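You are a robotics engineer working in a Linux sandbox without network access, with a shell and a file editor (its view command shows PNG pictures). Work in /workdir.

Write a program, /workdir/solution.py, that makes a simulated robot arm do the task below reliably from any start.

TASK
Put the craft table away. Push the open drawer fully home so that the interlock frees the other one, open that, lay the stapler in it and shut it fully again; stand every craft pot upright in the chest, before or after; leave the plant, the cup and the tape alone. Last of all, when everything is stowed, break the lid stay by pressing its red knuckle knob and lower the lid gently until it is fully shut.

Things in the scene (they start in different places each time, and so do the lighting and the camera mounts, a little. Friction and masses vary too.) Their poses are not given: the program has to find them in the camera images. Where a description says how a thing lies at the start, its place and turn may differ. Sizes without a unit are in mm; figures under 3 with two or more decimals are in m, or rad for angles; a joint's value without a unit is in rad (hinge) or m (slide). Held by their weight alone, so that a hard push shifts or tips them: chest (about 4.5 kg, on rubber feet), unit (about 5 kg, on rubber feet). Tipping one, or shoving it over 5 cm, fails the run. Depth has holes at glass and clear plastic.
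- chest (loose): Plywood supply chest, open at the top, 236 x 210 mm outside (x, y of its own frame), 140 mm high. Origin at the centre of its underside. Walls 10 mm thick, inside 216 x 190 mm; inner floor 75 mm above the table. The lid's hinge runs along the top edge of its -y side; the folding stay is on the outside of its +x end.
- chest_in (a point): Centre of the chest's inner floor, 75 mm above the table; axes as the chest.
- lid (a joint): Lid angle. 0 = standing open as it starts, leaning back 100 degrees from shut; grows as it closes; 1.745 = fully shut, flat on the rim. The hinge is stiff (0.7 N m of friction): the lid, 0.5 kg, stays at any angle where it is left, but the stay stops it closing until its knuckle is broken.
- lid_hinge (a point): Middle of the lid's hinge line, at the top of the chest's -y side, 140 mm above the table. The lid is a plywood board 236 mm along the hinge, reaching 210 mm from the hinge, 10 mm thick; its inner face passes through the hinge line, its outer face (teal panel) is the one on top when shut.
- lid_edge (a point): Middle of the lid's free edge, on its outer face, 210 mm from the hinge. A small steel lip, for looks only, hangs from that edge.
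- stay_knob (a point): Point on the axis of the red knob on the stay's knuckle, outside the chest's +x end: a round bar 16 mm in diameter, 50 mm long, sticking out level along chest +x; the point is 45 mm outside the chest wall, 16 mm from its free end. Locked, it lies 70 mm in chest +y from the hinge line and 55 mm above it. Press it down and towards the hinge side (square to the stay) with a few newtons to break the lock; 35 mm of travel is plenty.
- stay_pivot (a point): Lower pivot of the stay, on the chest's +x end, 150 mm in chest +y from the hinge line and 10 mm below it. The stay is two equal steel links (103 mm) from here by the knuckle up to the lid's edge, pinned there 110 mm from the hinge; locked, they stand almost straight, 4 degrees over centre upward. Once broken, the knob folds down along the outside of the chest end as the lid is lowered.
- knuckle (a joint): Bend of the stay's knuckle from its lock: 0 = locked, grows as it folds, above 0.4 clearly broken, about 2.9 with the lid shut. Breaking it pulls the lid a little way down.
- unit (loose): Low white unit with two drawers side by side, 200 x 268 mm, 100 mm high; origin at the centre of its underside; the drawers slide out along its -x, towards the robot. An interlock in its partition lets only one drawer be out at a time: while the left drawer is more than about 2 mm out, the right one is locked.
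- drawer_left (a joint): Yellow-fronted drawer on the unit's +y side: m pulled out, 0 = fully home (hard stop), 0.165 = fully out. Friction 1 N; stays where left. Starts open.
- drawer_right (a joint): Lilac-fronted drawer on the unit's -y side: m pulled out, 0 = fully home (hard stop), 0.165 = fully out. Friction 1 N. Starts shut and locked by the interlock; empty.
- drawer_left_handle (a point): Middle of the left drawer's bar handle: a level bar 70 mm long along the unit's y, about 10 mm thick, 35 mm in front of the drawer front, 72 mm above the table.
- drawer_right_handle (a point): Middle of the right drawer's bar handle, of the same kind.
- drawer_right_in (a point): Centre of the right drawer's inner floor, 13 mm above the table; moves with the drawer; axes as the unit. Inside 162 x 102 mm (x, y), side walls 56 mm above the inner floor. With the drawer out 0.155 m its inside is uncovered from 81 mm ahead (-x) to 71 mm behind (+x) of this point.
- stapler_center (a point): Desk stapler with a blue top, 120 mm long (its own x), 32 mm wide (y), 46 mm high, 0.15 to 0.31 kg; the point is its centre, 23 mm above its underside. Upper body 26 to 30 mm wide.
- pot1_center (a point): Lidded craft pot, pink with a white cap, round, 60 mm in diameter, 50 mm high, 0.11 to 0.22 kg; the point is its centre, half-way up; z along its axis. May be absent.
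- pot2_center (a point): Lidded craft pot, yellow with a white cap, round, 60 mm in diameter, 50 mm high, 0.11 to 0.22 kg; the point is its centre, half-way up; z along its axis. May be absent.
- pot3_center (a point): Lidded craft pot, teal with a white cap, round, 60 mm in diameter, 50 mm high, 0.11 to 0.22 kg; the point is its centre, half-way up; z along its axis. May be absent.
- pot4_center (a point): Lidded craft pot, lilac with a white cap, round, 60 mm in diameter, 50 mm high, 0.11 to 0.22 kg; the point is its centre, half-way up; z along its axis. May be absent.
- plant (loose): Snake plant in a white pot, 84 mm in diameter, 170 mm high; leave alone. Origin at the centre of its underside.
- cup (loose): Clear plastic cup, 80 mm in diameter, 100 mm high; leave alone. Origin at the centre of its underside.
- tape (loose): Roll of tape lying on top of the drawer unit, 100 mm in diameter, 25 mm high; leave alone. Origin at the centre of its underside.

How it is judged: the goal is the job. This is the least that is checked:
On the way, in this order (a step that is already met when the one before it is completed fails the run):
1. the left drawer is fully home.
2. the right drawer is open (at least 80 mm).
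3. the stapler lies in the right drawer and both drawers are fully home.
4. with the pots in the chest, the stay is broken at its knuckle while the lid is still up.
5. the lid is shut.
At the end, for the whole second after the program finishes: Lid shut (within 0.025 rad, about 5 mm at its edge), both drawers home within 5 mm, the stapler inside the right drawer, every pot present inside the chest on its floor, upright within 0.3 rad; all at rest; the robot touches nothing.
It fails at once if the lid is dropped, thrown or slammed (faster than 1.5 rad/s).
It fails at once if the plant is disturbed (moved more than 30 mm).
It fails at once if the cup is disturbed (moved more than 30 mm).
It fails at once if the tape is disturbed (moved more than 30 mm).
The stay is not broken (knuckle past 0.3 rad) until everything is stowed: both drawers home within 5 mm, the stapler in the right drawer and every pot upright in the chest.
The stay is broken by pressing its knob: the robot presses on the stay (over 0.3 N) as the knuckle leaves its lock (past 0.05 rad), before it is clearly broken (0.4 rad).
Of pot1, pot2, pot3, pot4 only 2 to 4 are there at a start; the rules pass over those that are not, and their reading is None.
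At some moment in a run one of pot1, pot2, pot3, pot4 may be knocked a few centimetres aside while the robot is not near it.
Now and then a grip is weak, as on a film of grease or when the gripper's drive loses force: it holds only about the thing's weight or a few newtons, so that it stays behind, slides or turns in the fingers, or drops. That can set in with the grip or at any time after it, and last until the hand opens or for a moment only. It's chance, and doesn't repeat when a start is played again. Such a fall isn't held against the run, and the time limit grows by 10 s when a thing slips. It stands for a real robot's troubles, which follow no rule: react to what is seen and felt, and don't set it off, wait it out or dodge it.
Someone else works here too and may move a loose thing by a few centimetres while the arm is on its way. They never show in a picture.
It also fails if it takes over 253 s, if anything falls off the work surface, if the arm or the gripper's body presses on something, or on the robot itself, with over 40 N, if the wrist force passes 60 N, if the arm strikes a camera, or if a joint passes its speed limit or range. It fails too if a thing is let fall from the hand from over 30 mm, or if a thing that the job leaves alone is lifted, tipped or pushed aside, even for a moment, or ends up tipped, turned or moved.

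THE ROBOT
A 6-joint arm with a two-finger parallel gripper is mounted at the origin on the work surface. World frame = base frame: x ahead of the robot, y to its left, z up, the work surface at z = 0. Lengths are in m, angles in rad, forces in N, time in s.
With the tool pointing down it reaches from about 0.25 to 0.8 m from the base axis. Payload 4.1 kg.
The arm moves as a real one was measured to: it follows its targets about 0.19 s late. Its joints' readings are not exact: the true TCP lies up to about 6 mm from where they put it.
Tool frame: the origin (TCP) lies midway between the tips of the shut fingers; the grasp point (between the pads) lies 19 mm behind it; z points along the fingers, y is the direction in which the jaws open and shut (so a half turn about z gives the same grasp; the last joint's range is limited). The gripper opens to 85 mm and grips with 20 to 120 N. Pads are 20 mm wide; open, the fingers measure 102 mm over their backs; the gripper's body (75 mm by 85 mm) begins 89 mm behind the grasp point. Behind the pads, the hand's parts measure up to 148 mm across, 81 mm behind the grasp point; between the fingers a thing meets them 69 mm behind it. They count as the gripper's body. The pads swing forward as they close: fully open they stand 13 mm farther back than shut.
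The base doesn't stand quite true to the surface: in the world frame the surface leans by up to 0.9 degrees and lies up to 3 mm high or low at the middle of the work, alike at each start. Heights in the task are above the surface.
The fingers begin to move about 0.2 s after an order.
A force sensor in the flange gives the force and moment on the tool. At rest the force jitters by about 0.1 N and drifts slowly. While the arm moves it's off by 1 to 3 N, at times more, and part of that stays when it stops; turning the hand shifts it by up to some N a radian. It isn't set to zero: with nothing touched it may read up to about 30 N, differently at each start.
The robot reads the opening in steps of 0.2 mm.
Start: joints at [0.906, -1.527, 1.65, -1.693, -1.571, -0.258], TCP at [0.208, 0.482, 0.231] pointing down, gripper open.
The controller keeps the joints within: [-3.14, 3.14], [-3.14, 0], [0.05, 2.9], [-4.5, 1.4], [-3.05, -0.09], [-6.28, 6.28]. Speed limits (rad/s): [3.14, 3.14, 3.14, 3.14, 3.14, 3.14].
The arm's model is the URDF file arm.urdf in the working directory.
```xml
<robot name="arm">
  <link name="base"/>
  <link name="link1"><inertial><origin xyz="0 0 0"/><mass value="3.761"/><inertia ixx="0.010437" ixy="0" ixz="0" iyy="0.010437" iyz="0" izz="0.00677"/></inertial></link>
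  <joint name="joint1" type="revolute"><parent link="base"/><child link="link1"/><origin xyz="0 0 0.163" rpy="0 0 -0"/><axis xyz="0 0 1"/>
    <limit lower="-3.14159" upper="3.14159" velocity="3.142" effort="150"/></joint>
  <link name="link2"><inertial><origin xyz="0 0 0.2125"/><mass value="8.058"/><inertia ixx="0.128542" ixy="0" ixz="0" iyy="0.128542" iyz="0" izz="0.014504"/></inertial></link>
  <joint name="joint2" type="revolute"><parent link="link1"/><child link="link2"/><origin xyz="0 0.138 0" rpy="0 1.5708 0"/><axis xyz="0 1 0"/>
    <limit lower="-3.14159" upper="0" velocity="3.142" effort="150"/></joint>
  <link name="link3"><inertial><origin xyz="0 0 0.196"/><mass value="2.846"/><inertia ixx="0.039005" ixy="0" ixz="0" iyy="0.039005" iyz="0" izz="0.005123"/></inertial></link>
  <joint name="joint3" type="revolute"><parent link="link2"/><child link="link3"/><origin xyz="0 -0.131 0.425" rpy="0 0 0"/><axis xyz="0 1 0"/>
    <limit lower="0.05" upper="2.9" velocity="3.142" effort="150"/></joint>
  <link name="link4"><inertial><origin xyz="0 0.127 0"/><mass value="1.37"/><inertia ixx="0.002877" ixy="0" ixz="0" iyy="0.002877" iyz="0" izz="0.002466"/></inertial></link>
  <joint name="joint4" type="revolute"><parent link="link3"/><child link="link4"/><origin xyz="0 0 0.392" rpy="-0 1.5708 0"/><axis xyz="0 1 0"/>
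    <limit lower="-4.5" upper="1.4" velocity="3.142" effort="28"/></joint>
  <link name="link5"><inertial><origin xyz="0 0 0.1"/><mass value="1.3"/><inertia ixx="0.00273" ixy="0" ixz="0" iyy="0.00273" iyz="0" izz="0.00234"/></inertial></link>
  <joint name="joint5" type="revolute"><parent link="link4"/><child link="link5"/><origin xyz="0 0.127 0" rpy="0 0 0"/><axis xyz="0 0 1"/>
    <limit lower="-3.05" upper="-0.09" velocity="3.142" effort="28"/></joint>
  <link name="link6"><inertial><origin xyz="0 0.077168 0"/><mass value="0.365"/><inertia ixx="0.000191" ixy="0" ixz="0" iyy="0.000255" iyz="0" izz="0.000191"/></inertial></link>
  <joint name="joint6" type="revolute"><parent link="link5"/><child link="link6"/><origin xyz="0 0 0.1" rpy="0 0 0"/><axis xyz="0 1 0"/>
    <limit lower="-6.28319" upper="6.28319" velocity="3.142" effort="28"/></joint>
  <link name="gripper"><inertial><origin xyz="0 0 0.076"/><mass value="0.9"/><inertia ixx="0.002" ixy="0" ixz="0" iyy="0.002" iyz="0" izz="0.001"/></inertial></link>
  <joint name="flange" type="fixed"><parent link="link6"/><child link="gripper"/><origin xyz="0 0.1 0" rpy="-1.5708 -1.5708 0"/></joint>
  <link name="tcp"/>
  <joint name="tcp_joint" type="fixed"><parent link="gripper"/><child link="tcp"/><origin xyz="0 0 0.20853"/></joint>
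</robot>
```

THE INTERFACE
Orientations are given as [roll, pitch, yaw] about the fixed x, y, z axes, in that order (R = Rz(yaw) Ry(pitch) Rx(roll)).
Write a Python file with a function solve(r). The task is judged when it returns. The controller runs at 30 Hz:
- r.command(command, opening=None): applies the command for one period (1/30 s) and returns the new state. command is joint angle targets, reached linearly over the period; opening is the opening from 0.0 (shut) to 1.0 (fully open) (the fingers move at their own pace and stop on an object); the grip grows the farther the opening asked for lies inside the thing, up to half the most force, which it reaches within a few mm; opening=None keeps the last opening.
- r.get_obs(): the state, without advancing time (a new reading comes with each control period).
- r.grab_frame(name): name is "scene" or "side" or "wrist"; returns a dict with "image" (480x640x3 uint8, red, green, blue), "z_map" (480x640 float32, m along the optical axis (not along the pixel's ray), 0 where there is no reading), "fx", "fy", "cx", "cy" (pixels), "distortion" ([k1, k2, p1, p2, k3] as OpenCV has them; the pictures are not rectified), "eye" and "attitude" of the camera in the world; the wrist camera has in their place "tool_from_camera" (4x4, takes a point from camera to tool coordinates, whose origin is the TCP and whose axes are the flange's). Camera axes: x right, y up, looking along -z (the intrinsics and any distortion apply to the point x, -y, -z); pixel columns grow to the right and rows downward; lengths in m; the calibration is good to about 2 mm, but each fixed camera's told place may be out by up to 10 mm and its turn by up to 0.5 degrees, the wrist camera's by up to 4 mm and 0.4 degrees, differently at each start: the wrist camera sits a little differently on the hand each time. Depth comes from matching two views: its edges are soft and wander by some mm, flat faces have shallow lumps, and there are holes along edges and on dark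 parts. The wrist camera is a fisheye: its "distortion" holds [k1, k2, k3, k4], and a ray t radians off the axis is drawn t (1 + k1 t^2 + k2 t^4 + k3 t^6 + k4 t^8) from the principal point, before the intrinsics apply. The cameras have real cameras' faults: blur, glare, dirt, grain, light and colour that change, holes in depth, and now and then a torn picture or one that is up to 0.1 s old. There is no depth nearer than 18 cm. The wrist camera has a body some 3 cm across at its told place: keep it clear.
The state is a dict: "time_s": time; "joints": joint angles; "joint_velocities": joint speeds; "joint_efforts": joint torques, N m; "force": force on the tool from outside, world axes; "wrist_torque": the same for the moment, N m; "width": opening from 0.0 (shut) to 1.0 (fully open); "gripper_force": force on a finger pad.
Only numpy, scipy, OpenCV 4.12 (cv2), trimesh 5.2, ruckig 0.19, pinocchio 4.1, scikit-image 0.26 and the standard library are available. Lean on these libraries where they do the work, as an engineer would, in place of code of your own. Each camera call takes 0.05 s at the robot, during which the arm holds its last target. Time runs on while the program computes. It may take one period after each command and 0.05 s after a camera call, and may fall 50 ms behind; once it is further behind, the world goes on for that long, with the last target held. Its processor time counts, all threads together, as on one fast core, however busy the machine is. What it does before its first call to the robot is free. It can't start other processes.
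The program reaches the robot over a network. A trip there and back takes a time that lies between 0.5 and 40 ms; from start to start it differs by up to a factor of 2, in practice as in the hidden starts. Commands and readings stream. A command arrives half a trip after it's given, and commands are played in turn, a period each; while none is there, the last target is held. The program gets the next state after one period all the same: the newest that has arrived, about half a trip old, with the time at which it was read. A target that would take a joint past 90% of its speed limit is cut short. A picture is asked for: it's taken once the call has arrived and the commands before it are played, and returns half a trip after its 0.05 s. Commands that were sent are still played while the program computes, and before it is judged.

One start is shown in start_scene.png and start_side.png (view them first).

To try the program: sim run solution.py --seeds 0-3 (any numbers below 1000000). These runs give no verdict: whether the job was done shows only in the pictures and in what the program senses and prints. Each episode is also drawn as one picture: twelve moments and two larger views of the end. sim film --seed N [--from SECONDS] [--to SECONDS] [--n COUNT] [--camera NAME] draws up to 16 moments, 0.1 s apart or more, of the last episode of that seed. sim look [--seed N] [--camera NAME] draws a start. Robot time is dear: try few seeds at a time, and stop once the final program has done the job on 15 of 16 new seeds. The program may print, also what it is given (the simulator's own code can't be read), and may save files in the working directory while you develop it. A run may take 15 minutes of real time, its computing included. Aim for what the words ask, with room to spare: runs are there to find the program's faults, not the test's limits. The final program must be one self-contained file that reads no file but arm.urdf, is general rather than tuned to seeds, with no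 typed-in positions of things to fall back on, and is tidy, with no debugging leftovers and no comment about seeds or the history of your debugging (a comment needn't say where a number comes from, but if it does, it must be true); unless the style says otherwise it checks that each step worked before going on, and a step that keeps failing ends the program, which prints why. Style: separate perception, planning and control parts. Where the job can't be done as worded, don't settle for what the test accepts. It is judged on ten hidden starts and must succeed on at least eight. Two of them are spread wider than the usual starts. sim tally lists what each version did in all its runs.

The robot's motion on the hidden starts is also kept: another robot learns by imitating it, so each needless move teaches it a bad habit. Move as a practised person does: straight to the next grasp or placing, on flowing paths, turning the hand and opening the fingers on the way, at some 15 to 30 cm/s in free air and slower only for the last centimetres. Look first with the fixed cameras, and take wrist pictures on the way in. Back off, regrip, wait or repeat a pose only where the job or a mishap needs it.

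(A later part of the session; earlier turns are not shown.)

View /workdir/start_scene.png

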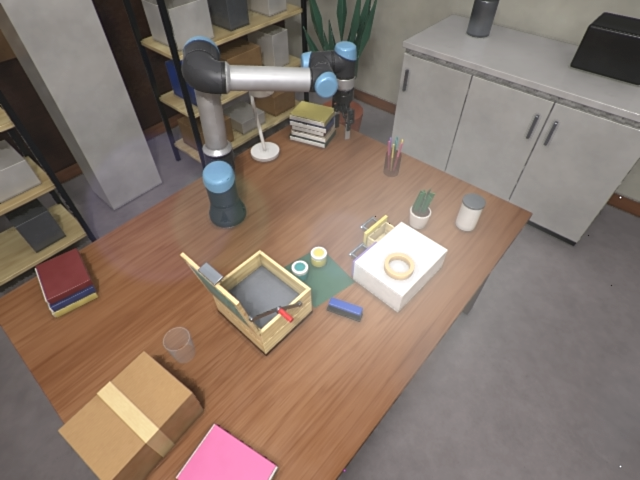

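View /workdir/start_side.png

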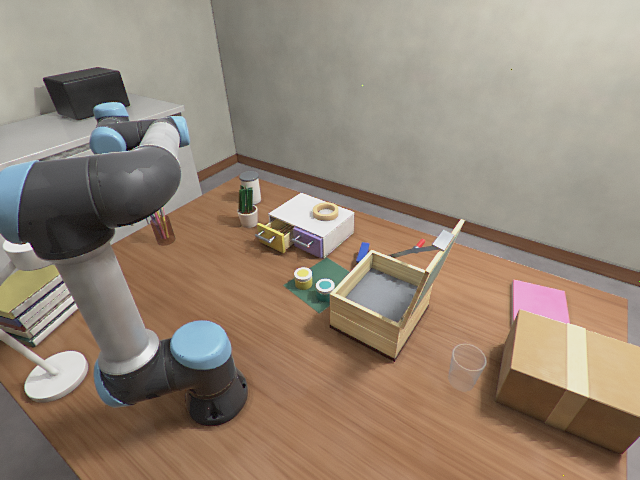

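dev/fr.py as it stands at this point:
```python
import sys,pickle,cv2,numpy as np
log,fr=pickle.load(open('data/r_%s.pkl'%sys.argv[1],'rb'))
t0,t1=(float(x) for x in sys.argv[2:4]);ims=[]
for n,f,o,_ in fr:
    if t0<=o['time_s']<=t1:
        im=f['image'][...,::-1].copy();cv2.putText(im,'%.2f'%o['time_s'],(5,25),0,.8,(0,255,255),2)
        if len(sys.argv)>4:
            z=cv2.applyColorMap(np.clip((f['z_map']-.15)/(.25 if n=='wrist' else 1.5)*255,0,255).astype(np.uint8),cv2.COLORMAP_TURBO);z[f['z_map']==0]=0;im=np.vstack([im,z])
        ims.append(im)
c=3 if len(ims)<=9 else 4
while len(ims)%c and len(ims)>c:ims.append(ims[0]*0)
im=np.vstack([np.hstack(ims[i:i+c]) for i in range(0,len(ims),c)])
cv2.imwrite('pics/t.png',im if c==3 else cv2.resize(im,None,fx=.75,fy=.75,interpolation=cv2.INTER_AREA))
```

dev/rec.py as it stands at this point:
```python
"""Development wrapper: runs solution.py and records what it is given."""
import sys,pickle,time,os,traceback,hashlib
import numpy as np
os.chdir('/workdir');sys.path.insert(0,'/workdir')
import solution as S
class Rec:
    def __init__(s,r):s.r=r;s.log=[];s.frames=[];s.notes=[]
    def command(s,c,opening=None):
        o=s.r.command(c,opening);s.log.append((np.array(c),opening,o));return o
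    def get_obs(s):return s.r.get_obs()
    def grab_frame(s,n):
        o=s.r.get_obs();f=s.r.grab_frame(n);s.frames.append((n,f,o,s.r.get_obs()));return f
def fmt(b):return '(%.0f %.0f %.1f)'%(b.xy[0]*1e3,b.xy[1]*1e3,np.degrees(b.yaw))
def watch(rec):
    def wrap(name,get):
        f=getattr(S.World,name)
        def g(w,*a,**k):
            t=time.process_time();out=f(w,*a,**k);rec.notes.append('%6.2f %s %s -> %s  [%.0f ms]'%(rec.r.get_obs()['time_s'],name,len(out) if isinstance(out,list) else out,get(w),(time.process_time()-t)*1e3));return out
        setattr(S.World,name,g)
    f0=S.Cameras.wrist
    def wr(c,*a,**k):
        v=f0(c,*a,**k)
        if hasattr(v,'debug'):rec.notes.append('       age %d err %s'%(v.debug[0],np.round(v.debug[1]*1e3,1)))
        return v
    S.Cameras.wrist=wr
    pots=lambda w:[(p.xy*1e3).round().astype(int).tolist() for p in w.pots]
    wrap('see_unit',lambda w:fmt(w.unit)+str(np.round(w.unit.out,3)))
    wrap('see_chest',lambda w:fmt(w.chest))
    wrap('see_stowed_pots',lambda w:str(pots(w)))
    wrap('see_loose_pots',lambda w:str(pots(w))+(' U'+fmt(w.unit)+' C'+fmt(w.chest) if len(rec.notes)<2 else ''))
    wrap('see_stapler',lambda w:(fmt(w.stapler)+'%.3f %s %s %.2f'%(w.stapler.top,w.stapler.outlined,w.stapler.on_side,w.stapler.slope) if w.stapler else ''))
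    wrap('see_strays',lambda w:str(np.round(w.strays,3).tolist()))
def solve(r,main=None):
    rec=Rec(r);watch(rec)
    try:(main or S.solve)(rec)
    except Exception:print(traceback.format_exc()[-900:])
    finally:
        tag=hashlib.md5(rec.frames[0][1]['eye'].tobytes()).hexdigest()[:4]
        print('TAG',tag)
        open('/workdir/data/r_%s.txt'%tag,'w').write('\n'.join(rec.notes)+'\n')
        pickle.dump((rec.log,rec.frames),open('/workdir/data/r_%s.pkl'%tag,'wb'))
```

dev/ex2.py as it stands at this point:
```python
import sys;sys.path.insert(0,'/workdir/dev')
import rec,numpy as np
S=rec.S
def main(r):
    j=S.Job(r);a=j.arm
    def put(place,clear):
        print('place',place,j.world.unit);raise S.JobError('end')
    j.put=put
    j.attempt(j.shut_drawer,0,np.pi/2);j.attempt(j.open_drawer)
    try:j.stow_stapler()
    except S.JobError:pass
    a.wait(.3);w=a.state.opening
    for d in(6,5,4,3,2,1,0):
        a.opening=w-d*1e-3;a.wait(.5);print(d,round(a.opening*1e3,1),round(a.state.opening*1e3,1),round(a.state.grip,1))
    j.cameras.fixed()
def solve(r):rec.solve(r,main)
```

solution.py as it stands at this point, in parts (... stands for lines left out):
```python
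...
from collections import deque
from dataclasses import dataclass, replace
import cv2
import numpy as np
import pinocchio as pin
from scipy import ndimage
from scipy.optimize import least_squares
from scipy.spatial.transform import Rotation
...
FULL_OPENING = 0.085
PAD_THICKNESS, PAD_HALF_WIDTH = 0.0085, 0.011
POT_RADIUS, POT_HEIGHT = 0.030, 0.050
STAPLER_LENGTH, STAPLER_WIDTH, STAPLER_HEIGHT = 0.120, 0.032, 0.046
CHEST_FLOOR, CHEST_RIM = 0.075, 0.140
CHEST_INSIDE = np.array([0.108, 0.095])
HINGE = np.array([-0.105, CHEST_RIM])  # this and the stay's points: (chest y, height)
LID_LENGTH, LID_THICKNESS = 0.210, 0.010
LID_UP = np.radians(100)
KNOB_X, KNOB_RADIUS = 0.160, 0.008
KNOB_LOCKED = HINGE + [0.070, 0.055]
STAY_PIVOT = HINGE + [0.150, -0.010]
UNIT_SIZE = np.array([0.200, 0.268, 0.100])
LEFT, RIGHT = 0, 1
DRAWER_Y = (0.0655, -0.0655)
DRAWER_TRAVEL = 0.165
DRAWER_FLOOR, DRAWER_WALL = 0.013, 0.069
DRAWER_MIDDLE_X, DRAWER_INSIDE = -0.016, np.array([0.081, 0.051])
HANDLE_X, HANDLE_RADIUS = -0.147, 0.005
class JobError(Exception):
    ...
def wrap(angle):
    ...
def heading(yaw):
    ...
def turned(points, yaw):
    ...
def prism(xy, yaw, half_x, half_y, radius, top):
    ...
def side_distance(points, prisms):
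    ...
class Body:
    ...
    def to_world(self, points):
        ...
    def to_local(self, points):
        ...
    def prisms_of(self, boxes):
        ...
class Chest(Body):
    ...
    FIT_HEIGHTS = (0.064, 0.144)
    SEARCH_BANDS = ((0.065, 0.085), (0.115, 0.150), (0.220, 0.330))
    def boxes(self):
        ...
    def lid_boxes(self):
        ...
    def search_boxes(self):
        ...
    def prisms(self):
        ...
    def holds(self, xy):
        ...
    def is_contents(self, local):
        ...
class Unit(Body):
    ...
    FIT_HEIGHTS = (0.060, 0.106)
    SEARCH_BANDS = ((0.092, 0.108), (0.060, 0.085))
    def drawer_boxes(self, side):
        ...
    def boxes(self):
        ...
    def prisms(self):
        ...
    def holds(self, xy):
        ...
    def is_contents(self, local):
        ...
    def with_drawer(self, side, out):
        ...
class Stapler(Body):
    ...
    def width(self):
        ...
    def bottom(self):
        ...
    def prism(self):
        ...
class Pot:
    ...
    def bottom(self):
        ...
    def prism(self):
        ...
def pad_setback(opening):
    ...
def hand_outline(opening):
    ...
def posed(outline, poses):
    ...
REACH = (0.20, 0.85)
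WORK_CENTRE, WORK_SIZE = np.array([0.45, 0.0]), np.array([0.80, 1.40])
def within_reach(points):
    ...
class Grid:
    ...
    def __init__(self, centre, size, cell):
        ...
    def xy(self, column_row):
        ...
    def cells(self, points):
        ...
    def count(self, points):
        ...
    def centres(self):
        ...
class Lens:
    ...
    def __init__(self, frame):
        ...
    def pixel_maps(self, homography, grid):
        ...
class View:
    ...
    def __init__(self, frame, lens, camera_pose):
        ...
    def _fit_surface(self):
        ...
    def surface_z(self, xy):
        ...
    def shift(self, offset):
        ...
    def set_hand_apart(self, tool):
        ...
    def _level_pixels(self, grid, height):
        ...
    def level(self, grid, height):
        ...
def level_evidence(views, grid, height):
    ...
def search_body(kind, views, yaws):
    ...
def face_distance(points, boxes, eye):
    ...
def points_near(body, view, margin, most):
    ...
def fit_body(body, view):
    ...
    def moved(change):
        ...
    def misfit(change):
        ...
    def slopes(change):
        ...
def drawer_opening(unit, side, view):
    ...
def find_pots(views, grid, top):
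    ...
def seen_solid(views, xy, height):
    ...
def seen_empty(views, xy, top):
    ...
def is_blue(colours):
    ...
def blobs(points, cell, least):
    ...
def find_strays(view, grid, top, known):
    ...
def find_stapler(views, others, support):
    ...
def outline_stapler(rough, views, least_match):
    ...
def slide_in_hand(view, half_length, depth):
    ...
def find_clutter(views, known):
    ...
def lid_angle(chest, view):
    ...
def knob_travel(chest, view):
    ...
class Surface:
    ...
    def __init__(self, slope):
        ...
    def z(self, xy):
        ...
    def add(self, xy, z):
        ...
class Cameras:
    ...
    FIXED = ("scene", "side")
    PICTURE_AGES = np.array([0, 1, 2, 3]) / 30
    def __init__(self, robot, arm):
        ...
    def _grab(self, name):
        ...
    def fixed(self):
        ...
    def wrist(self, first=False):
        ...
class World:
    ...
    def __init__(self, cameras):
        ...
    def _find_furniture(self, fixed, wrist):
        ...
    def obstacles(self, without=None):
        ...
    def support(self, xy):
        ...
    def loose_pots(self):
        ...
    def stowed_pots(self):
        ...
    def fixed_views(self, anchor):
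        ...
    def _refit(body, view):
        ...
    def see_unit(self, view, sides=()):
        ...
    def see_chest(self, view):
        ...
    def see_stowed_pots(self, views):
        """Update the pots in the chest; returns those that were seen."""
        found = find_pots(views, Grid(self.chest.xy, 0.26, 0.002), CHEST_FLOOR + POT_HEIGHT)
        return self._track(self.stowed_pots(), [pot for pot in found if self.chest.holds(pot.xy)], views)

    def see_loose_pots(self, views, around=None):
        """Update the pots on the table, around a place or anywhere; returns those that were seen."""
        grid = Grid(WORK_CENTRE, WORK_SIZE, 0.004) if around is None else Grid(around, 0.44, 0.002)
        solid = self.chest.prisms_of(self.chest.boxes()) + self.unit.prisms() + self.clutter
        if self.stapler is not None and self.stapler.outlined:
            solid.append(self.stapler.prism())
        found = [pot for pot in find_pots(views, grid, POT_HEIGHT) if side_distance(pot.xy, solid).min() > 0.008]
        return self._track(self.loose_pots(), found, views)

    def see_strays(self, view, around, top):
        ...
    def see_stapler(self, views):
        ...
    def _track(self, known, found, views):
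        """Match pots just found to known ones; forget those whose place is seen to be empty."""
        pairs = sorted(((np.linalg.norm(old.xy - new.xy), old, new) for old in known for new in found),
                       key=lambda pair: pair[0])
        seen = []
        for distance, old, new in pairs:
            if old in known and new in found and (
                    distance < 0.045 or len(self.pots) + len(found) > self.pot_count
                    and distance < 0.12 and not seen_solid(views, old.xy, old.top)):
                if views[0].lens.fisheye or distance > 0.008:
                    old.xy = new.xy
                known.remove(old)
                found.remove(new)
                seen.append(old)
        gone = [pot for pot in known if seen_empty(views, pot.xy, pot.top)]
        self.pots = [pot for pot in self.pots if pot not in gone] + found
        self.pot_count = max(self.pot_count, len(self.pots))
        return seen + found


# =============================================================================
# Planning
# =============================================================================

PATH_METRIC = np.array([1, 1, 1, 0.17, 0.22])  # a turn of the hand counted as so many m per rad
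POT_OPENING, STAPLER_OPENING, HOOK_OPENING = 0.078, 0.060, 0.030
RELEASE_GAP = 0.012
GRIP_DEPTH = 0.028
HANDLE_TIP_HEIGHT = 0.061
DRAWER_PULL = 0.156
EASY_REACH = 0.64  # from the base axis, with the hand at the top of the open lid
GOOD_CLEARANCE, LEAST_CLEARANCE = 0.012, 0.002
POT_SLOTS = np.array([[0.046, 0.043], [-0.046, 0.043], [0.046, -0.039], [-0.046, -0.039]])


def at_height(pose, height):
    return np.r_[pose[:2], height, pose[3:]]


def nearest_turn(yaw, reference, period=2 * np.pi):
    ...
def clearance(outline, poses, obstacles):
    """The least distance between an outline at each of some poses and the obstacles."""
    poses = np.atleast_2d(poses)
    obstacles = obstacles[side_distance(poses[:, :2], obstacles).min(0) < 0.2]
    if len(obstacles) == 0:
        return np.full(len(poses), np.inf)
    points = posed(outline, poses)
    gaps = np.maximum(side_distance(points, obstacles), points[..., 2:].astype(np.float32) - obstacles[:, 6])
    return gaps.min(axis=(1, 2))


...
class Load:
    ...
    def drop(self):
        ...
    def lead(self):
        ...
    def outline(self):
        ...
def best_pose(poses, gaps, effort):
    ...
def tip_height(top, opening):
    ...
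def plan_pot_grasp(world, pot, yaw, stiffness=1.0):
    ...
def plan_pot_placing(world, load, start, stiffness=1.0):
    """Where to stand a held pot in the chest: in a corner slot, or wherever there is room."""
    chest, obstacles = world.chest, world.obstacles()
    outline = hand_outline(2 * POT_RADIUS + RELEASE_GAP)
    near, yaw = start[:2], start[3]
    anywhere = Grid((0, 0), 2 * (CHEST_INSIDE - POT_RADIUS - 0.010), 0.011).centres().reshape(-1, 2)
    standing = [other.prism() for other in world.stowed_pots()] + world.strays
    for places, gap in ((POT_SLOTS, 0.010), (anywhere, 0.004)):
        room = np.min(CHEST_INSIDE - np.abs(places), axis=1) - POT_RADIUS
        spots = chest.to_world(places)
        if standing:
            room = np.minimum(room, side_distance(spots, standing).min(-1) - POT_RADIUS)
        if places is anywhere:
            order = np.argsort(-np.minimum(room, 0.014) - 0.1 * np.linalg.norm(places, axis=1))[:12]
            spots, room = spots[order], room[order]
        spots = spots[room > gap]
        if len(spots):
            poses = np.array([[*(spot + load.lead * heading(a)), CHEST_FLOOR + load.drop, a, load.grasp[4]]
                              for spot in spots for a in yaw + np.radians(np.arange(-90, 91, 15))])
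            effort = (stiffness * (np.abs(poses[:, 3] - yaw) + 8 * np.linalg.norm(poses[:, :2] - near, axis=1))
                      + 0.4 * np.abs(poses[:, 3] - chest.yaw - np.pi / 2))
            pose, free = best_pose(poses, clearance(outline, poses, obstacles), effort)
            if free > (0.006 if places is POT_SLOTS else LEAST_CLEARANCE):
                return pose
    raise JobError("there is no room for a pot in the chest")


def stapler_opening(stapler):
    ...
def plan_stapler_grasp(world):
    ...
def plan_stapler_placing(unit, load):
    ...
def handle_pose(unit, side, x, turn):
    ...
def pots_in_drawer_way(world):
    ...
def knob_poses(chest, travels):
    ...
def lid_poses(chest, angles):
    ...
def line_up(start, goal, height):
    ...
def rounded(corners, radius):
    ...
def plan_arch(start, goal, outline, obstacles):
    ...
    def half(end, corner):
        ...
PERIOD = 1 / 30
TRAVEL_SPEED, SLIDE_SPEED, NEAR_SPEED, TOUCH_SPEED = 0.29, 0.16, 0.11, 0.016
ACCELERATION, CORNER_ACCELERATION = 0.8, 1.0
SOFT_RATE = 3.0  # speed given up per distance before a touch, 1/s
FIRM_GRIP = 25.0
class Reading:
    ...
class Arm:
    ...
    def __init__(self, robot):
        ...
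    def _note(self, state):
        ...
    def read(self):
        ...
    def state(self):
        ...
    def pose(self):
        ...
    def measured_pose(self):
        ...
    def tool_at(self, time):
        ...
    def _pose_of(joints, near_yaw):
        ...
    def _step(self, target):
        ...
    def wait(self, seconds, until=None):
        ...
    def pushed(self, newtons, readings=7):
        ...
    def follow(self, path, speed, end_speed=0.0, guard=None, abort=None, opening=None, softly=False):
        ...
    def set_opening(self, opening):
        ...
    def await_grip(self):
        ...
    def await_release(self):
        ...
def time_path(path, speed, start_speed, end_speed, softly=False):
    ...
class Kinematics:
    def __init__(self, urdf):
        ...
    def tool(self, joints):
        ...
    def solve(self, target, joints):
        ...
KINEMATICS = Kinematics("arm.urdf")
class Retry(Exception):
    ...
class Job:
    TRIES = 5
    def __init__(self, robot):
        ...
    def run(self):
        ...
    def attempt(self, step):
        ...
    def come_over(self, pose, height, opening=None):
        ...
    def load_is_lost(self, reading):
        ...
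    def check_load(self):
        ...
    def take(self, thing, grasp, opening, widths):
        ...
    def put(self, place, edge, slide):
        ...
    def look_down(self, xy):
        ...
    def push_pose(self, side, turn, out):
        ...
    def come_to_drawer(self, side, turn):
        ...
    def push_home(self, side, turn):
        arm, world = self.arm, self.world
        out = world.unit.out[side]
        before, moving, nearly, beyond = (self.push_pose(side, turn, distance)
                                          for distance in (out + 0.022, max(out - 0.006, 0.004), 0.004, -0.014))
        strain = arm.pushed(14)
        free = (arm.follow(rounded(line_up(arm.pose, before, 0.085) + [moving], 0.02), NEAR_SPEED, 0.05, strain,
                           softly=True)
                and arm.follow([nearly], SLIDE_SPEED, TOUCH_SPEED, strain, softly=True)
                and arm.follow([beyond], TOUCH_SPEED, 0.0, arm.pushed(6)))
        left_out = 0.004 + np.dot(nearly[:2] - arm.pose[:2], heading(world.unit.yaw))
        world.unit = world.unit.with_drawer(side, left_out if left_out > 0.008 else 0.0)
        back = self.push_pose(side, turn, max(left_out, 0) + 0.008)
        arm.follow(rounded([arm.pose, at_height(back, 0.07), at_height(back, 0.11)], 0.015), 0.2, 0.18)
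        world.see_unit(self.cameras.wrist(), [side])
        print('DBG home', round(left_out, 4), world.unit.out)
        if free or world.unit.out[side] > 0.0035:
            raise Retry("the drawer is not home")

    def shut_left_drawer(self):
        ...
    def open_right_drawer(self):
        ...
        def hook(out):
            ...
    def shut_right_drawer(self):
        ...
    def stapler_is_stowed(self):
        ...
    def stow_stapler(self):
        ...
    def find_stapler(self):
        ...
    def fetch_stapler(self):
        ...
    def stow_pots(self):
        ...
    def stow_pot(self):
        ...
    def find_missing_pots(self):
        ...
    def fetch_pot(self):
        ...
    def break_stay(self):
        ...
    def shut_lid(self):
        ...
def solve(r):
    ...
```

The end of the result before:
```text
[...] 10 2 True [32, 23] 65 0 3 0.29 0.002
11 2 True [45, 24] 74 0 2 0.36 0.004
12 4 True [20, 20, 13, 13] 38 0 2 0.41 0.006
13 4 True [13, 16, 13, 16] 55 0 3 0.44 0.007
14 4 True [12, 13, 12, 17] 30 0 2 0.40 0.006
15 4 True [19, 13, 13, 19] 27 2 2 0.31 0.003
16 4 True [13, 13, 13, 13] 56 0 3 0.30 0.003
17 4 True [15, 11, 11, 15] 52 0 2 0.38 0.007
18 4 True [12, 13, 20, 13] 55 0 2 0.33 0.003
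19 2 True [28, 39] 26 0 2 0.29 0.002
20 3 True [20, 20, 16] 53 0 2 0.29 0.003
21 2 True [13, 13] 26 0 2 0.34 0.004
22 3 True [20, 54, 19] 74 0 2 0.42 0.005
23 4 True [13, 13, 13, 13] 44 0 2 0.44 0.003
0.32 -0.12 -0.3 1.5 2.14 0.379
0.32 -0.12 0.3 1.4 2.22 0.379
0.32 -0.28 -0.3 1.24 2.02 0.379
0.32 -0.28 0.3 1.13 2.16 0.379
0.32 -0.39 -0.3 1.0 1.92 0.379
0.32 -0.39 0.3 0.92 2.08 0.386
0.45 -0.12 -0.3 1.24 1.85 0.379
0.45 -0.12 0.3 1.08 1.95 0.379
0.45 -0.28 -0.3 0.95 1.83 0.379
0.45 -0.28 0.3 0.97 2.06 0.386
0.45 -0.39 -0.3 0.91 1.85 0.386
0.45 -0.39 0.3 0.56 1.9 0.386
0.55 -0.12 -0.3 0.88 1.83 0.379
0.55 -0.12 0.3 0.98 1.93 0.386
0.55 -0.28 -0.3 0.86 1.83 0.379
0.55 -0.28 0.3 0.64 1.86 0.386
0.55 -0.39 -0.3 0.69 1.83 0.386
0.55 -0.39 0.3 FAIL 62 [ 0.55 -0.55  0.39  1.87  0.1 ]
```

```bash
cd /workdir; rm data/r_*; sim run dev/rec.py --seeds 1-3 | grep -v drawn; sim run dev/rec.py --seeds 6-8| grep -v drawn; for f in data/r_{882a,e553,86f3}.txt; do echo $f; grep -v 'age 0' $f; done
```

```text
seed 1: ran (44.8 s, 0.22 s of it while the program computed)
  peaks (forces smoothed over 0.04 s; joint_speed as a share of its limit): {'wrist_N': 29.54, 'joint_speed': 0.49}; upsets: ['pot4 knocked at 37.7 s']
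  printed:
    DBG home -0.004 (0.0, 0.0)
    DBG put 0.0003 slide 0.0
    DBG home -0.0018 (0.0, 0.011)
    19.4 s, shut_right_drawer: the drawer is not home
    DBG home -0.0017 (0.0, 0.001)
    DBG put 0.0011 slide 0.0
    DBG put 0.0005 slide 0.0
    DBG knob 0.030724468963778156 1.689472291722264 2
    DBG lid at 0.14846540044168458
    DBG lid 0.0013794945942768033
    TAG e906
seed 2: stopped at 49.57 s: the program stopped with an error, or used up its computing time (49.57 s, 0.24 s of it while the program computed)
  peaks (forces smoothed over 0.04 s; joint_speed as a share of its limit): {'wrist_N': 24.62, 'joint_speed': 0.52}; upsets: ['chest was moved 19 mm at 26.4 s']
  printed:
    Traceback (most recent call last):
      File "/workdir/dev/rec.py", line 41, in solve
        pickle.dump((rec.log,rec.frames),open('/workdir/data/r_%s.pkl'%tag,'wb'))
        ~~~~~~~~~~~^^^^^^^^^^^^^^^^^^^^^^^^^^^^^^^^^^^^^^^^^^^^^^^^^^^^^^^^^^^^^^
    OSError: [Errno 27] File too large
    DBG home 0.0008 (0.0, 0.0)
    DBG put -0.0008 slide 0.0
    DBG home -0.0023 (0.0, 0.041999999999999996)
    19.0 s, shut_right_drawer: the drawer is not home
    DBG home -0.0035 (0.0, 0.0)
    DBG put 0.0018 slide 0.0
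    DBG put 0.0013 slide 0.0
    DBG put 0.0011 slide 0.0
    DBG knob 0.033398339147137114 1.6642734000619537 3
    DBG lid at 0.15137294718592167
    DBG lid 0.006485865029424116
    TAG d6c0
seed 3: ran (43.26 s, 0.26 s of it while the program computed)
  peaks (forces smoothed over 0.04 s; joint_speed as a share of its limit): {'wrist_N': 32.33, 'joint_speed': 0.36}; upsets: ['chest was moved 25 mm at 22.9 s', 'pot3 knocked at 32.9 s']
  printed:
    DBG home -0.0027 (0.0, 0.0)
    DBG put -0.0002 slide 0.0
    DBG home 0.0001 (0.0, 0.0)
    DBG put -0.0 slide 0.0
    DBG put -0.0001 slide 0.0
    DBG knob 0.029510078806556178 1.6966001973612654 2
    DBG lid at 0.14805607767985976
    DBG lid 0.0031517097477355357
    TAG 882a
3 run
seed 6: ran (41.35 s, 0.23 s of it while the program computed)
  peaks (forces smoothed over 0.04 s; joint_speed as a share of its limit): {'wrist_N': 22.53, 'joint_speed': 0.34}; upsets: ['pot1 knocked at 18.4 s']
  printed:
    DBG home 0.002 (0.0, 0.0)
    DBG put 0.0005 slide 0.0
    DBG home -0.0001 (0.0, 0.0)
    DBG put 0.0025 slide 0.0
    DBG put 0.001 slide 0.0
    DBG knob 0.03016859054915158 1.7042715378201734 2
    DBG lid at 0.14892251097897996
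    DBG lid 0.007105683046945574
    TAG e553
seed 7: stopped at 47.72 s: the program stopped with an error, or used up its computing time (47.72 s, 0.19 s of it while the program computed)
  peaks (forces smoothed over 0.04 s; joint_speed as a share of its limit): {'wrist_N': 25.91, 'joint_speed': 0.44}; upsets: ['pot2 knocked at 32.0 s']
  printed:
    Traceback (most recent call last):
      File "/workdir/dev/rec.py", line 41, in solve
        pickle.dump((rec.log,rec.frames),open('/workdir/data/r_%s.pkl'%tag,'wb'))
        ~~~~~~~~~~~^^^^^^^^^^^^^^^^^^^^^^^^^^^^^^^^^^^^^^^^^^^^^^^^^^^^^^^^^^^^^^
    OSError: [Errno 27] File too large
    DBG home -0.0007 (0.0, 0.0)
    DBG put -0.0003 slide 0.0
    DBG home -0.0007 (0.0, 0.0)
    DBG put 0.0017 slide 0.0
    DBG put 0.001 slide 0.0
    DBG put 0.0009 slide 0.00884382787883474
    DBG knob 0.031317180109179 1.677886782453978 3
    DBG lid at 0.1489065372855723
    DBG lid 0.0033296981341005005
    TAG 86f3
seed 8: ran (42.24 s, 0.23 s of it while the program computed)
  peaks (forces smoothed over 0.04 s; joint_speed as a share of its limit): {'wrist_N': 27.36, 'joint_speed': 0.44}; upsets: ['pot3 knocked at 14.5 s', 'chest was moved 16 mm at 23.6 s']
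  printed:
    DBG home 0.0019 (0.0, 0.0)
    DBG put 0.0004 slide 0.0
    DBG home -0.0003 (0.0, 0.002)
    DBG put 0.001 slide 0.0
    DBG put 0.0006 slide 0.0
    DBG knob 0.031064359030284427 1.673528867843426 2
    DBG lid at 0.1501741228000466
    DBG lid 0.008430802941042068
    TAG 5ef2
3 run
data/r_882a.txt
  0.32 see_loose_pots 2 -> [[590, -96], [602, -12]] U(629 261 -4.3) C(378 -232 1.4)  [9 ms]
  0.32 see_stapler True -> (714 -65 -168.3)0.045 True False 0.00  [10 ms]
  1.50 see_unit True -> (627 268 -2.8)[0.11 0.  ]  [27 ms]
  4.53 see_unit True -> (628 266 -3.2)[0. 0.]  [16 ms]
  5.44 see_unit True -> (628 265 -3.5)[0. 0.]  [19 ms]
  8.09 see_unit True -> (628 269 -2.6)[0.    0.155]  [27 ms]
 10.32 see_stapler True -> (719 -57 -167.3)0.046 True False 0.00  [17 ms]
 10.32 see_loose_pots 0 -> [[590, -96], [602, -12]]  [11 ms]
 13.53 see_unit True -> (628 267 -2.8)[0.    0.155]  [20 ms]
 15.17 see_loose_pots 2 -> [[582, -88], [590, 0]]  [8 ms]
 16.66 see_unit True -> (629 267 -2.9)[0.    0.154]  [14 ms]
 16.66 see_stapler True -> (448 213 178.0)0.059 True False 0.00  [12 ms]
 19.71 see_unit False -> (625 263 -4.3)[0. 0.]  [9 ms]
 20.96 see_loose_pots 2 -> [[582, -88], [600, -2]]  [12 ms]
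 20.96 see_strays None -> []  [2 ms]
 23.85 see_chest True -> (368 -209 1.9)  [24 ms]
 23.85 see_stowed_pots 0 -> [[582, -88]]  [3 ms]
 23.85 see_strays None -> []  [2 ms]
 25.38 see_loose_pots 1 -> [[582, -88], [422, -175]]  [11 ms]
 27.11 see_loose_pots 1 -> [[582, -88], [422, -175]]  [11 ms]
 27.11 see_strays None -> []  [1 ms]
 27.98 see_stowed_pots 1 -> [[582, -88], [422, -175]]  [6 ms]
 30.23 see_chest True -> (368 -210 2.2)  [12 ms]
 30.23 see_stowed_pots 1 -> [[420, -172]]  [4 ms]
 30.23 see_strays None -> []  [2 ms]
 31.67 see_loose_pots 0 -> [[420, -172], [312, -190]]  [10 ms]
 33.89 see_chest True -> (368 -208 2.2)  [14 ms]
 33.89 see_stowed_pots 2 -> [[420, -170], [300, -150]]  [4 ms]
 33.89 see_loose_pots 0 -> [[420, -170], [300, -150]]  [10 ms]
 35.91 see_chest True -> (367 -208 2.0)  [9 ms]
data/r_e553.txt
  0.30 see_loose_pots 2 -> [[578, 136], [490, 24]] U(672 374 -3.0) C(503 -165 -2.5)  [12 ms]
  0.30 see_stapler True -> (703 112 -161.7)0.044 True False 0.00  [15 ms]
  1.58 see_unit True -> (669 373 -0.9)[0.058 0.   ]  [52 ms]
  3.98 see_unit True -> (668 374 0.5)[0. 0.]  [28 ms]
       age 1 err [-6.8 -1.6  3.   6.9]
  4.89 see_unit True -> (667 373 -0.5)[0. 0.]  [16 ms]
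  7.55 see_unit True -> (667 374 -0.3)[0.    0.152]  [35 ms]
  9.47 see_stapler True -> (704 117 -161.5)0.046 True False 0.00  [19 ms]
  9.47 see_loose_pots 0 -> [[578, 136], [490, 24]]  [13 ms]
 12.38 see_unit True -> (666 372 -0.9)[0.    0.152]  [21 ms]
 13.99 see_loose_pots 2 -> [[578, 136], [482, 24]]  [19 ms]
 15.47 see_unit True -> (666 374 -0.3)[0.    0.152]  [28 ms]
 15.47 see_stapler True -> (493 311 181.6)0.060 True False 0.00  [16 ms]
 18.57 see_unit False -> (663 370 -1.7)[0. 0.]  [15 ms]
 19.65 see_loose_pots 1 -> [[576, 140]]  [14 ms]
 19.76 see_loose_pots 2 -> [[576, 140], [498, 84]]  [13 ms]
 19.76 see_strays None -> []  [2 ms]
 22.68 see_chest True -> (503 -169 -2.2)  [17 ms]
 22.68 see_stowed_pots 0 -> [[498, 84]]  [4 ms]
 22.68 see_strays None -> []  [3 ms]
 23.98 see_loose_pots 1 -> [[498, 84], [559, -139]]  [12 ms]
 25.67 see_loose_pots 1 -> [[502, 90], [559, -139]]  [12 ms]
 25.67 see_strays None -> []  [3 ms]
 26.54 see_stowed_pots 1 -> [[502, 90], [559, -139]]  [6 ms]
 28.49 see_chest True -> (503 -169 -2.2)  [14 ms]
 28.49 see_stowed_pots 1 -> [[559, -137]]  [5 ms]
 28.49 see_strays None -> []  [2 ms]
 29.87 see_loose_pots 0 -> [[559, -137], [449, -145]]  [16 ms]
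 32.05 see_chest True -> (503 -167 -2.3)  [12 ms]
 32.05 see_stowed_pots 2 -> [[559, -135], [449, -141]]  [4 ms]
 32.05 see_loose_pots 0 -> [[559, -135], [449, -141]]  [9 ms]
       age 2 err [ 9.8  5.2  0.9 -2.9]
 34.08 see_chest True -> (503 -167 -2.2)  [9 ms]
data/r_86f3.txt
  0.35 see_loose_pots 3 -> [[398, 128], [474, 28], [474, 124]] U(606 383 5.6) C(402 -310 -5.5)  [14 ms]
  0.35 see_stapler True -> (605 56 152.1)0.044 True False 0.00  [18 ms]
  1.47 see_unit True -> (610 382 6.4)[0.058 0.   ]  [23 ms]
  3.99 see_unit True -> (610 381 6.7)[0. 0.]  [23 ms]
  4.91 see_unit True -> (609 382 6.6)[0. 0.]  [22 ms]
  7.56 see_unit True -> (608 384 7.0)[0.    0.154]  [20 ms]
  9.72 see_stapler True -> (612 58 157.6)0.046 True False 0.00  [21 ms]
  9.72 see_loose_pots 0 -> [[398, 128], [474, 28], [474, 124]]  [14 ms]
 12.60 see_unit True -> (609 384 7.3)[0.    0.154]  [22 ms]
 14.24 see_loose_pots 3 -> [[398, 128], [486, 28], [482, 120]]  [20 ms]
 15.72 see_unit True -> (609 385 6.9)[0.    0.154]  [33 ms]
 15.72 see_stapler True -> (442 301 -171.3)0.059 True False 0.00  [20 ms]
 18.85 see_unit False -> (610 389 9.1)[0. 0.]  [12 ms]
 19.90 see_loose_pots 3 -> [[406, 128], [490, 34], [480, 130]]  [12 ms]
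 19.90 see_strays None -> []  [3 ms]
 23.08 see_chest True -> (409 -318 -5.2)  [14 ms]
 23.08 see_stowed_pots 0 -> [[490, 34], [480, 130]]  [5 ms]
 23.08 see_strays None -> []  [3 ms]
 24.46 see_loose_pots 2 -> [[494, 24], [490, 112], [370, -270]]  [14 ms]
 26.41 see_loose_pots 2 -> [[490, 30], [480, 124], [370, -270]]  [14 ms]
 26.41 see_strays None -> []  [2 ms]
 27.28 see_stowed_pots 1 -> [[490, 30], [480, 124], [370, -270]]  [8 ms]
 29.33 see_chest True -> (411 -319 -4.6)  [16 ms]
 29.33 see_stowed_pots 0 -> [[480, 124], [371, -272]]  [6 ms]
 29.33 see_strays None -> []  [3 ms]
 30.71 see_loose_pots 1 -> [[482, 112], [371, -272], [459, -279]]  [13 ms]
 32.93 see_loose_pots 1 -> [[480, 128], [371, -272], [459, -279]]  [18 ms]
 32.93 see_strays None -> []  [3 ms]
 33.83 see_stowed_pots 2 -> [[480, 128], [371, -272], [411, -309]]  [7 ms]
       age 2 err [-8.1 -3.7  0.2  3.4]
 36.42 see_chest True -> (410 -320 -5.0)  [13 ms]
 36.42 see_stowed_pots 0 -> [[370, -272], [410, -310]]  [6 ms]
 36.42 see_strays None -> []  [2 ms]
 37.73 see_loose_pots 0 -> [[370, -272], [410, -310], [474, -348]]  [13 ms]
 39.75 see_chest True -> (409 -320 -4.8)  [14 ms]
 39.75 see_stowed_pots 3 -> [[365, -270], [417, -304], [475, -346]]  [6 ms]
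 39.75 see_loose_pots 0 -> [[365, -270], [417, -304], [475, -346]]  [11 ms]
 41.77 see_chest True -> (409 -319 -5.1)  [19 ms]
```

```bash
cd /workdir; python - <<'E'
import sys,pickle;sys.path.insert(0,'/workdir')
from solution import *
for tag,t,c in(('882a',22.9,(.378,-.232)),('5ef2',23.6,(.411,-.326))):
    log,fr=pickle.load(open('data/r_%s.pkl'%tag,'rb'))
    for q,op,o in log:
        if abs(o['time_s']-t)<.06:p=KINEMATICS.tool(o['joints'])[:3,3];print(tag,round(o['time_s'],2),p.round(3),np.linalg.norm(p[:2]-c).round(3),np.linalg.norm(p-[*c,0]).round(3),np.linalg.norm(p-[*c,.075]).round(3))
    print([round(o['time_s'],2) for n,f,o,_ in fr if n=='wrist'],[round(o['time_s'],2) for (q,op,o),(_,_,o0) in zip(log[1:],log) if o['gripper_force']>25>o0['gripper_force']])
class W:
    chest=Chest(np.array([.4,-.25]),0.);strays=[]
    def obstacles(s):return np.array(s.chest.prisms())
    def stowed_pots(s):return []
ld=Load(Pot(np.array([.5,0]),.05),np.array([.5,0,.018,0,0]))
print(plan_pot_placing(W(),ld,ld.grasp))
for sl in POT_SLOTS:print([round(float(g)*1e3) for g in clearance(hand_outline(.072),np.array([[*(W.chest.xy+sl),.093,a,0] for a in np.radians(np.arange(-90,181,15))]),W().obstacles())])
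E
python dev/fr.py e906 18.5 22 d
```

View /workdir/pics/t.png

```text
882a 22.86 [ 0.574 -0.033  0.14 ] 0.279 0.312 0.287
882a 22.89 [ 0.57  -0.039  0.147] 0.272 0.309 0.282
882a 22.93 [ 0.565 -0.044  0.153] 0.265 0.306 0.277
882a 22.96 [ 0.56  -0.05   0.159] 0.258 0.303 0.271
[0.11, 1.45, 4.47, 5.39, 8.04, 10.26, 13.48, 16.6, 19.66, 20.91, 23.79, 27.05, 30.18, 33.83, 35.86, 41.81] [11.45, 22.06, 28.21]
5ef2 23.55 [ 0.463 -0.293  0.178] 0.062 0.189 0.12
5ef2 23.58 [ 0.463 -0.292  0.175] 0.062 0.186 0.118
5ef2 23.62 [ 0.463 -0.291  0.171] 0.063 0.182 0.115
5ef2 23.65 [ 0.463 -0.29   0.167] 0.063 0.179 0.112
[0.11, 1.64, 4.17, 5.08, 7.73, 9.99, 13.14, 16.23, 19.36, 20.38, 23.29, 26.36, 29.52, 32.88, 34.89, 40.82] [11.18, 21.56, 27.58]
[ 0.455 -0.217  0.093  0.     0.   ]
[2, 3, 5, 4, 3, 2, 4, 2, 3, 4, 4, 1, 2, 3, 5, 4, 3, 2, 4]
[4, 4, 5, 4, 3, 2, 4, 2, 3, 4, 5, 4, 4, 4, 5, 4, 3, 2, 4]
[-6, -6, -5, 5, -3, -7, -6, -7, -3, 5, 3, -1, 0, -1, 3, 5, -3, -7, -6]
[-6, -6, -5, 5, -3, -7, -6, -7, -3, 5, 5, 4, 4, 4, 5, 5, -3, -7, -6]
```

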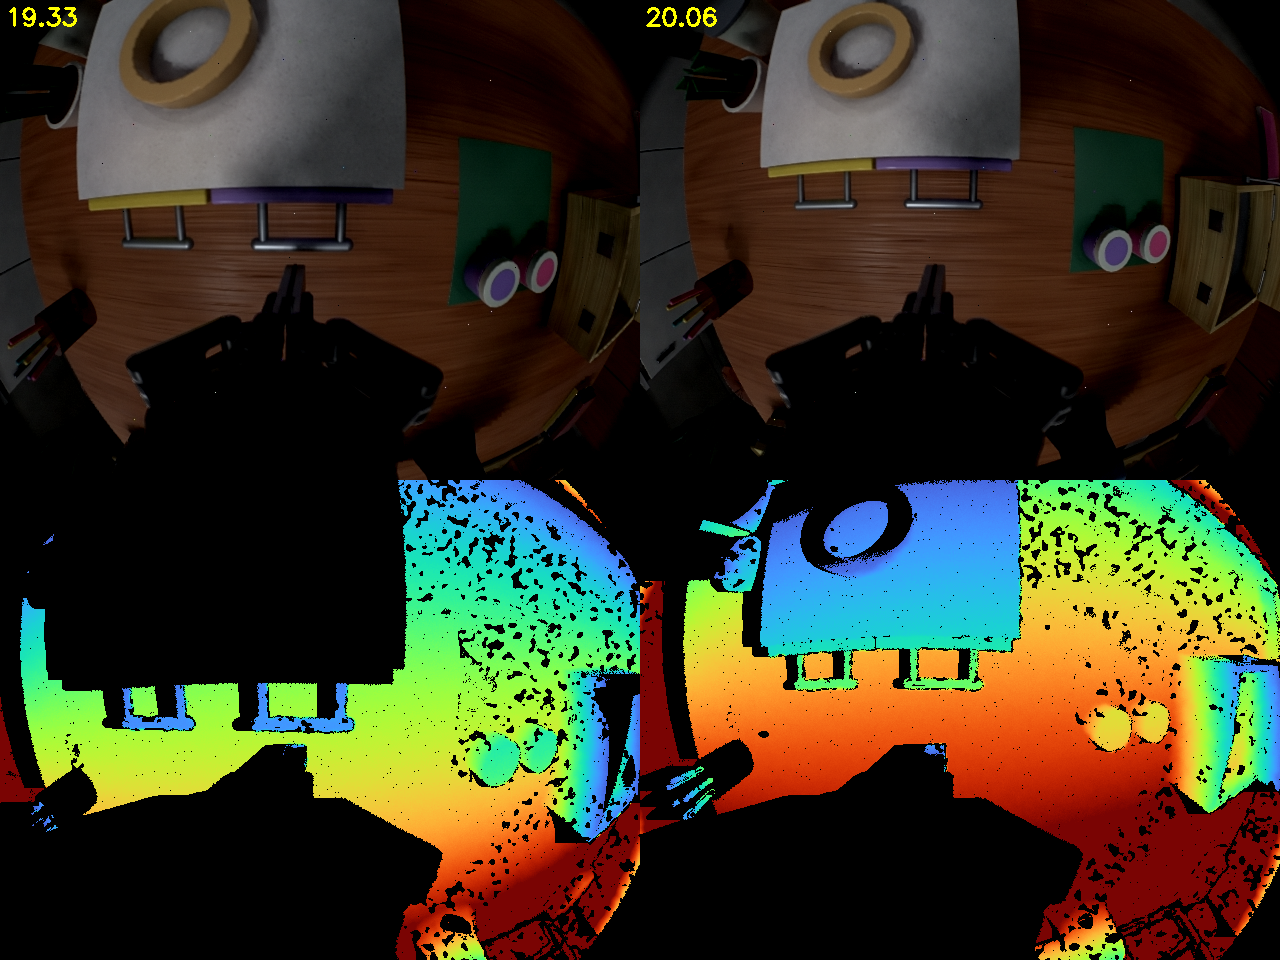

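```bash
cd /workdir; cat > dev/ed.py <<'E'
class Ed:
    def __init__(s,f='/workdir/solution.py'):s.f=f;s.s=open(f).read()
    def rep(s,a,b):
        assert s.s.count(a)==1,(s.s.count(a),a);s.s=s.s.replace(a,b)
    def between(s,a,b,new):
        i=s.s.index(a);j=s.s.index(b,i) if b else len(s.s);s.s=s.s[:i]+new+s.s[j:]
    def save(s):open(s.f,'w').write(s.s)
E
cat > dev/io_.py <<'E'
import pickle,cv2,numpy as np
def pack(f):
    f=dict(f);f['image']=cv2.imencode('.jpg',f['image'],[1,97])[1];f['z_map']=np.clip(f['z_map']*1e4,0,65535).astype(np.uint16);return f
def load(tag):
    log,fr=pickle.load(open('/workdir/data/r_%s.pkl'%tag,'rb'))
    for n,f,a,b in fr:
        if f['z_map'].dtype==np.uint16:f['image']=cv2.imdecode(f['image'],1);f['z_map']=f['z_map'].astype(np.float32)/1e4
    return log,fr
E
sed -i "s|^log,fr=pickle.load.*|import io_;log,fr=io_.load(sys.argv[1])|" dev/tr.py dev/fr.py dev/pl.py
cd dev; python - <<'E'
from ed import Ed
e=Ed('rec.py');e.rep("(rec.log,rec.frames)","(rec.log,[(n,io_.pack(f),a,b) for n,f,a,b in rec.frames[:75]])");e.rep("import solution as S","sys.path.insert(0,'/workdir/dev')\nimport solution as S,io_");e.save()
e=Ed()
e.rep("GRIP_DEPTH = 0.028","GRIP_DEPTH = 0.024")
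e.rep("[[0.046, 0.043], [-0.046, 0.043], [0.046, -0.039], [-0.046, -0.039]]","[[0.042, 0.038], [-0.042, 0.038], [0.042, -0.037], [-0.042, -0.037]]")
e.rep('''    gaps = np.maximum(side_distance(points, obstacles), points[..., 2:].astype(np.float32) - obstacles[:, 6])
    return gaps.min(axis=(1, 2))''','''    aside, above = side_distance(points, obstacles), np.float32(points[..., 2:]) - np.float32(obstacles[:, 6])
    gaps = np.where((aside > 0) & (above > 0), np.sqrt(aside ** 2 + above ** 2), np.maximum(aside, above))
    return gaps.min(axis=(1, 2))''')
e.rep("((POT_SLOTS, 0.010), (anywhere, 0.004))","((POT_SLOTS, 0.008), (anywhere, 0.004))")
e.rep("free > (0.006 if places is POT_SLOTS else LEAST_CLEARANCE)","free > (0.005 if places is POT_SLOTS else LEAST_CLEARANCE)")
e.rep("at_height(back, 0.11)], 0.015), 0.2, 0.18)","at_height(back, 0.11 if turn else 0.155)], 0.015), 0.2, 0.18)")
e.rep("if self.chest.holds(pot.xy)], views)","if self.chest.holds(pot.xy)], views, 0.010)")
e.rep("self._track(self.loose_pots(), found, views)","self._track(self.loose_pots(), found, views, 0.020)")
e.rep('''views):
        """Match pots just found to known ones; forget those whose place is seen to be empty."""''','''views, fixed_error):
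        """Match pots just found to known ones; forget those whose place is seen to be empty.

        The fixed cameras move a known pot only by more than their own error.
        """''')
e.rep("distance > 0.008:","distance > fixed_error:")
e.save()
E
cd ..; rm data/r_*; sim run dev/rec.py --seeds 9-16 | grep -v drawn
```

```text
seed 9: ran (56.58 s, 0.33 s of it while the program computed)
  peaks (forces smoothed over 0.04 s; joint_speed as a share of its limit): {'wrist_N': 26.47, 'joint_speed': 0.4}; upsets: ['chest was moved 22 mm at 23.9 s', 'pot4 knocked at 39.4 s']
  printed:
    DBG home 0.0005 (0.0, 0.0)
    DBG put -0.0009 slide 0.0004378419174768666
    DBG home 0.0007 (0.0, 0.0)
    DBG put 0.0017 slide 0.0
    DBG put 0.0017 slide 0.0
    DBG put 0.0011 slide 0.0
    DBG put 0.0018 slide 0.0
    DBG knob 0.031079589992663657 1.696191433673539 4
    DBG lid at 0.14944309156552993
    DBG lid 0.003199395646684023
    TAG 9621
seed 10: ran (41.68 s, 0.27 s of it while the program computed)
  peaks (forces smoothed over 0.04 s; joint_speed as a share of its limit): {'wrist_N': 23.98, 'joint_speed': 0.43}; upsets: ['pot1 knocked at 15.7 s']
  printed:
    DBG home -0.0028 (0.0, 0.0)
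    DBG put -0.0007 slide 3.378698619181664e-05
    DBG home -0.0009 (0.0, 0.0)
    DBG put 0.0018 slide 0.0
    DBG put 0.001 slide 0.0
    DBG knob 0.03412004536423812 1.6622461561245285 2
    DBG lid at 0.15228993126549323
    DBG lid 0.004358913265434208
    TAG 0753
seed 11: ran (41.64 s, 0.26 s of it while the program computed)
  peaks (forces smoothed over 0.04 s; joint_speed as a share of its limit): {'wrist_N': 28.88, 'joint_speed': 0.39}; upsets: ['pot3 knocked at 26.2 s']
  printed:
    DBG home -0.0076 (0.0, 0.0)
    DBG put -0.0003 slide 0.0005105685993801769
    DBG home -0.0024 (0.0, 0.0)
    DBG put 0.0012 slide 0.0
    DBG put 0.0006 slide 0.0
    DBG knob 0.03436309139572827 1.6479231470220284 2
    DBG lid at 0.15228884000981227
    DBG lid 0.006613214187279552
    TAG 6b22
seed 12: ran (56.12 s, 0.28 s of it while the program computed)
  peaks (forces smoothed over 0.04 s; joint_speed as a share of its limit): {'wrist_N': 37.76, 'joint_speed': 0.33}; upsets: ['pot2 knocked at 14.6 s']
  printed:
    DBG home 0.0032 (0.0, 0.0)
    DBG put 0.0017 slide 0.0
    DBG home 0.0036 (0.0, 0.0)
    DBG put 0.0012 slide 0.0
    DBG put 0.0018 slide 0.0
    DBG put 0.0046 slide 0.0
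    DBG put 0.0018 slide 0.0
    DBG knob 0.03042400732170999 1.6770219560923627 4
    DBG lid at 0.1522088378435131
    DBG lid 0.015205909809731799
    TAG f85d
seed 13: ran (58.63 s, 0.34 s of it while the program computed)
  peaks (forces smoothed over 0.04 s; joint_speed as a share of its limit): {'wrist_N': 25.4, 'joint_speed': 0.47}; upsets: ['chest was moved 32 mm at 25.6 s', 'pot1 knocked at 47.9 s']
  printed:
    DBG home 0.0026 (0.0, 0.0)
    DBG put -0.0009 slide 0.0005003249156372222
    DBG home 0.0008 (0.0, 0.0)
    22.3 s, stow_pot: it slipped out of the fingers
    DBG put 0.001 slide 0.0
    DBG put 0.001 slide 0.0
    DBG put 0.0016 slide 0.0
    DBG put 0.0005 slide 0.0
    DBG knob 0.028790557329348834 1.7019523780362098 4
    DBG lid at 0.14852024595450317
    DBG lid 0.0045735720581676145
    TAG 988f
seed 14: ran (58.62 s, 0.24 s of it while the program computed)
  peaks (forces smoothed over 0.04 s; joint_speed as a share of its limit): {'wrist_N': 33.23, 'joint_speed': 0.45}; upsets: ['pot4 knocked at 44.2 s']
  printed:
    DBG home -0.0034 (0.0, 0.0)
    DBG put 0.0033 slide 0.0
    DBG put 0.0011 slide 0.0
    DBG put 0.0006 slide 0.0
    26.2 s, stow_pot: it slipped out of the fingers
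    DBG put 0.0013 slide 0.0
    DBG put 0.0002 slide 0.0001781128368670941
    DBG home -0.0007 (0.0, 0.0)
    DBG knob 0.03179689544990477 1.6829033639215756 4
    DBG lid at 0.150589467828047
    DBG lid 0.006709715977457266
    TAG 33a0
seed 15: ran (54.14 s, 0.23 s of it while the program computed)
  peaks (forces smoothed over 0.04 s; joint_speed as a share of its limit): {'wrist_N': 26.34, 'joint_speed': 0.46}; upsets: ['pot3 knocked at 37.4 s']
  printed:
    DBG home -0.0041 (0.0, 0.0)
    DBG put -0.0009 slide 0.0
    DBG home -0.0002 (0.0, 0.0)
    DBG put 0.0012 slide 0.0
    DBG put -0.0015 slide 0.0025759226549722618
    DBG put 0.0004 slide 0.0
    DBG put 0.0005 slide 0.0
    DBG knob 0.027222236848625 1.724518694083887 4
    DBG lid at 0.14621471437976097
    DBG lid -0.0017496449566623135
    TAG edcb
seed 16: ran (54.48 s, 0.26 s of it while the program computed)
  peaks (forces smoothed over 0.04 s; joint_speed as a share of its limit): {'wrist_N': 24.17, 'joint_speed': 0.39}; upsets: ['chest was moved 20 mm at 22.9 s']
  printed:
    DBG home -0.0012 (0.0, 0.0)
    DBG put -0.0002 slide 0.0006004348350802796
    DBG home -0.0012 (0.0, 0.0)
    DBG put 0.0013 slide 0.0
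    DBG put 0.0011 slide 0.0
    DBG put 0.0017 slide 0.0
    DBG put 0.0017 slide 0.0
    DBG knob 0.030031179820652457 1.6869461537578403 4
    DBG lid at 0.14946195681809513
    DBG lid 0.007929468750809621
    TAG 9d65
8 run
```

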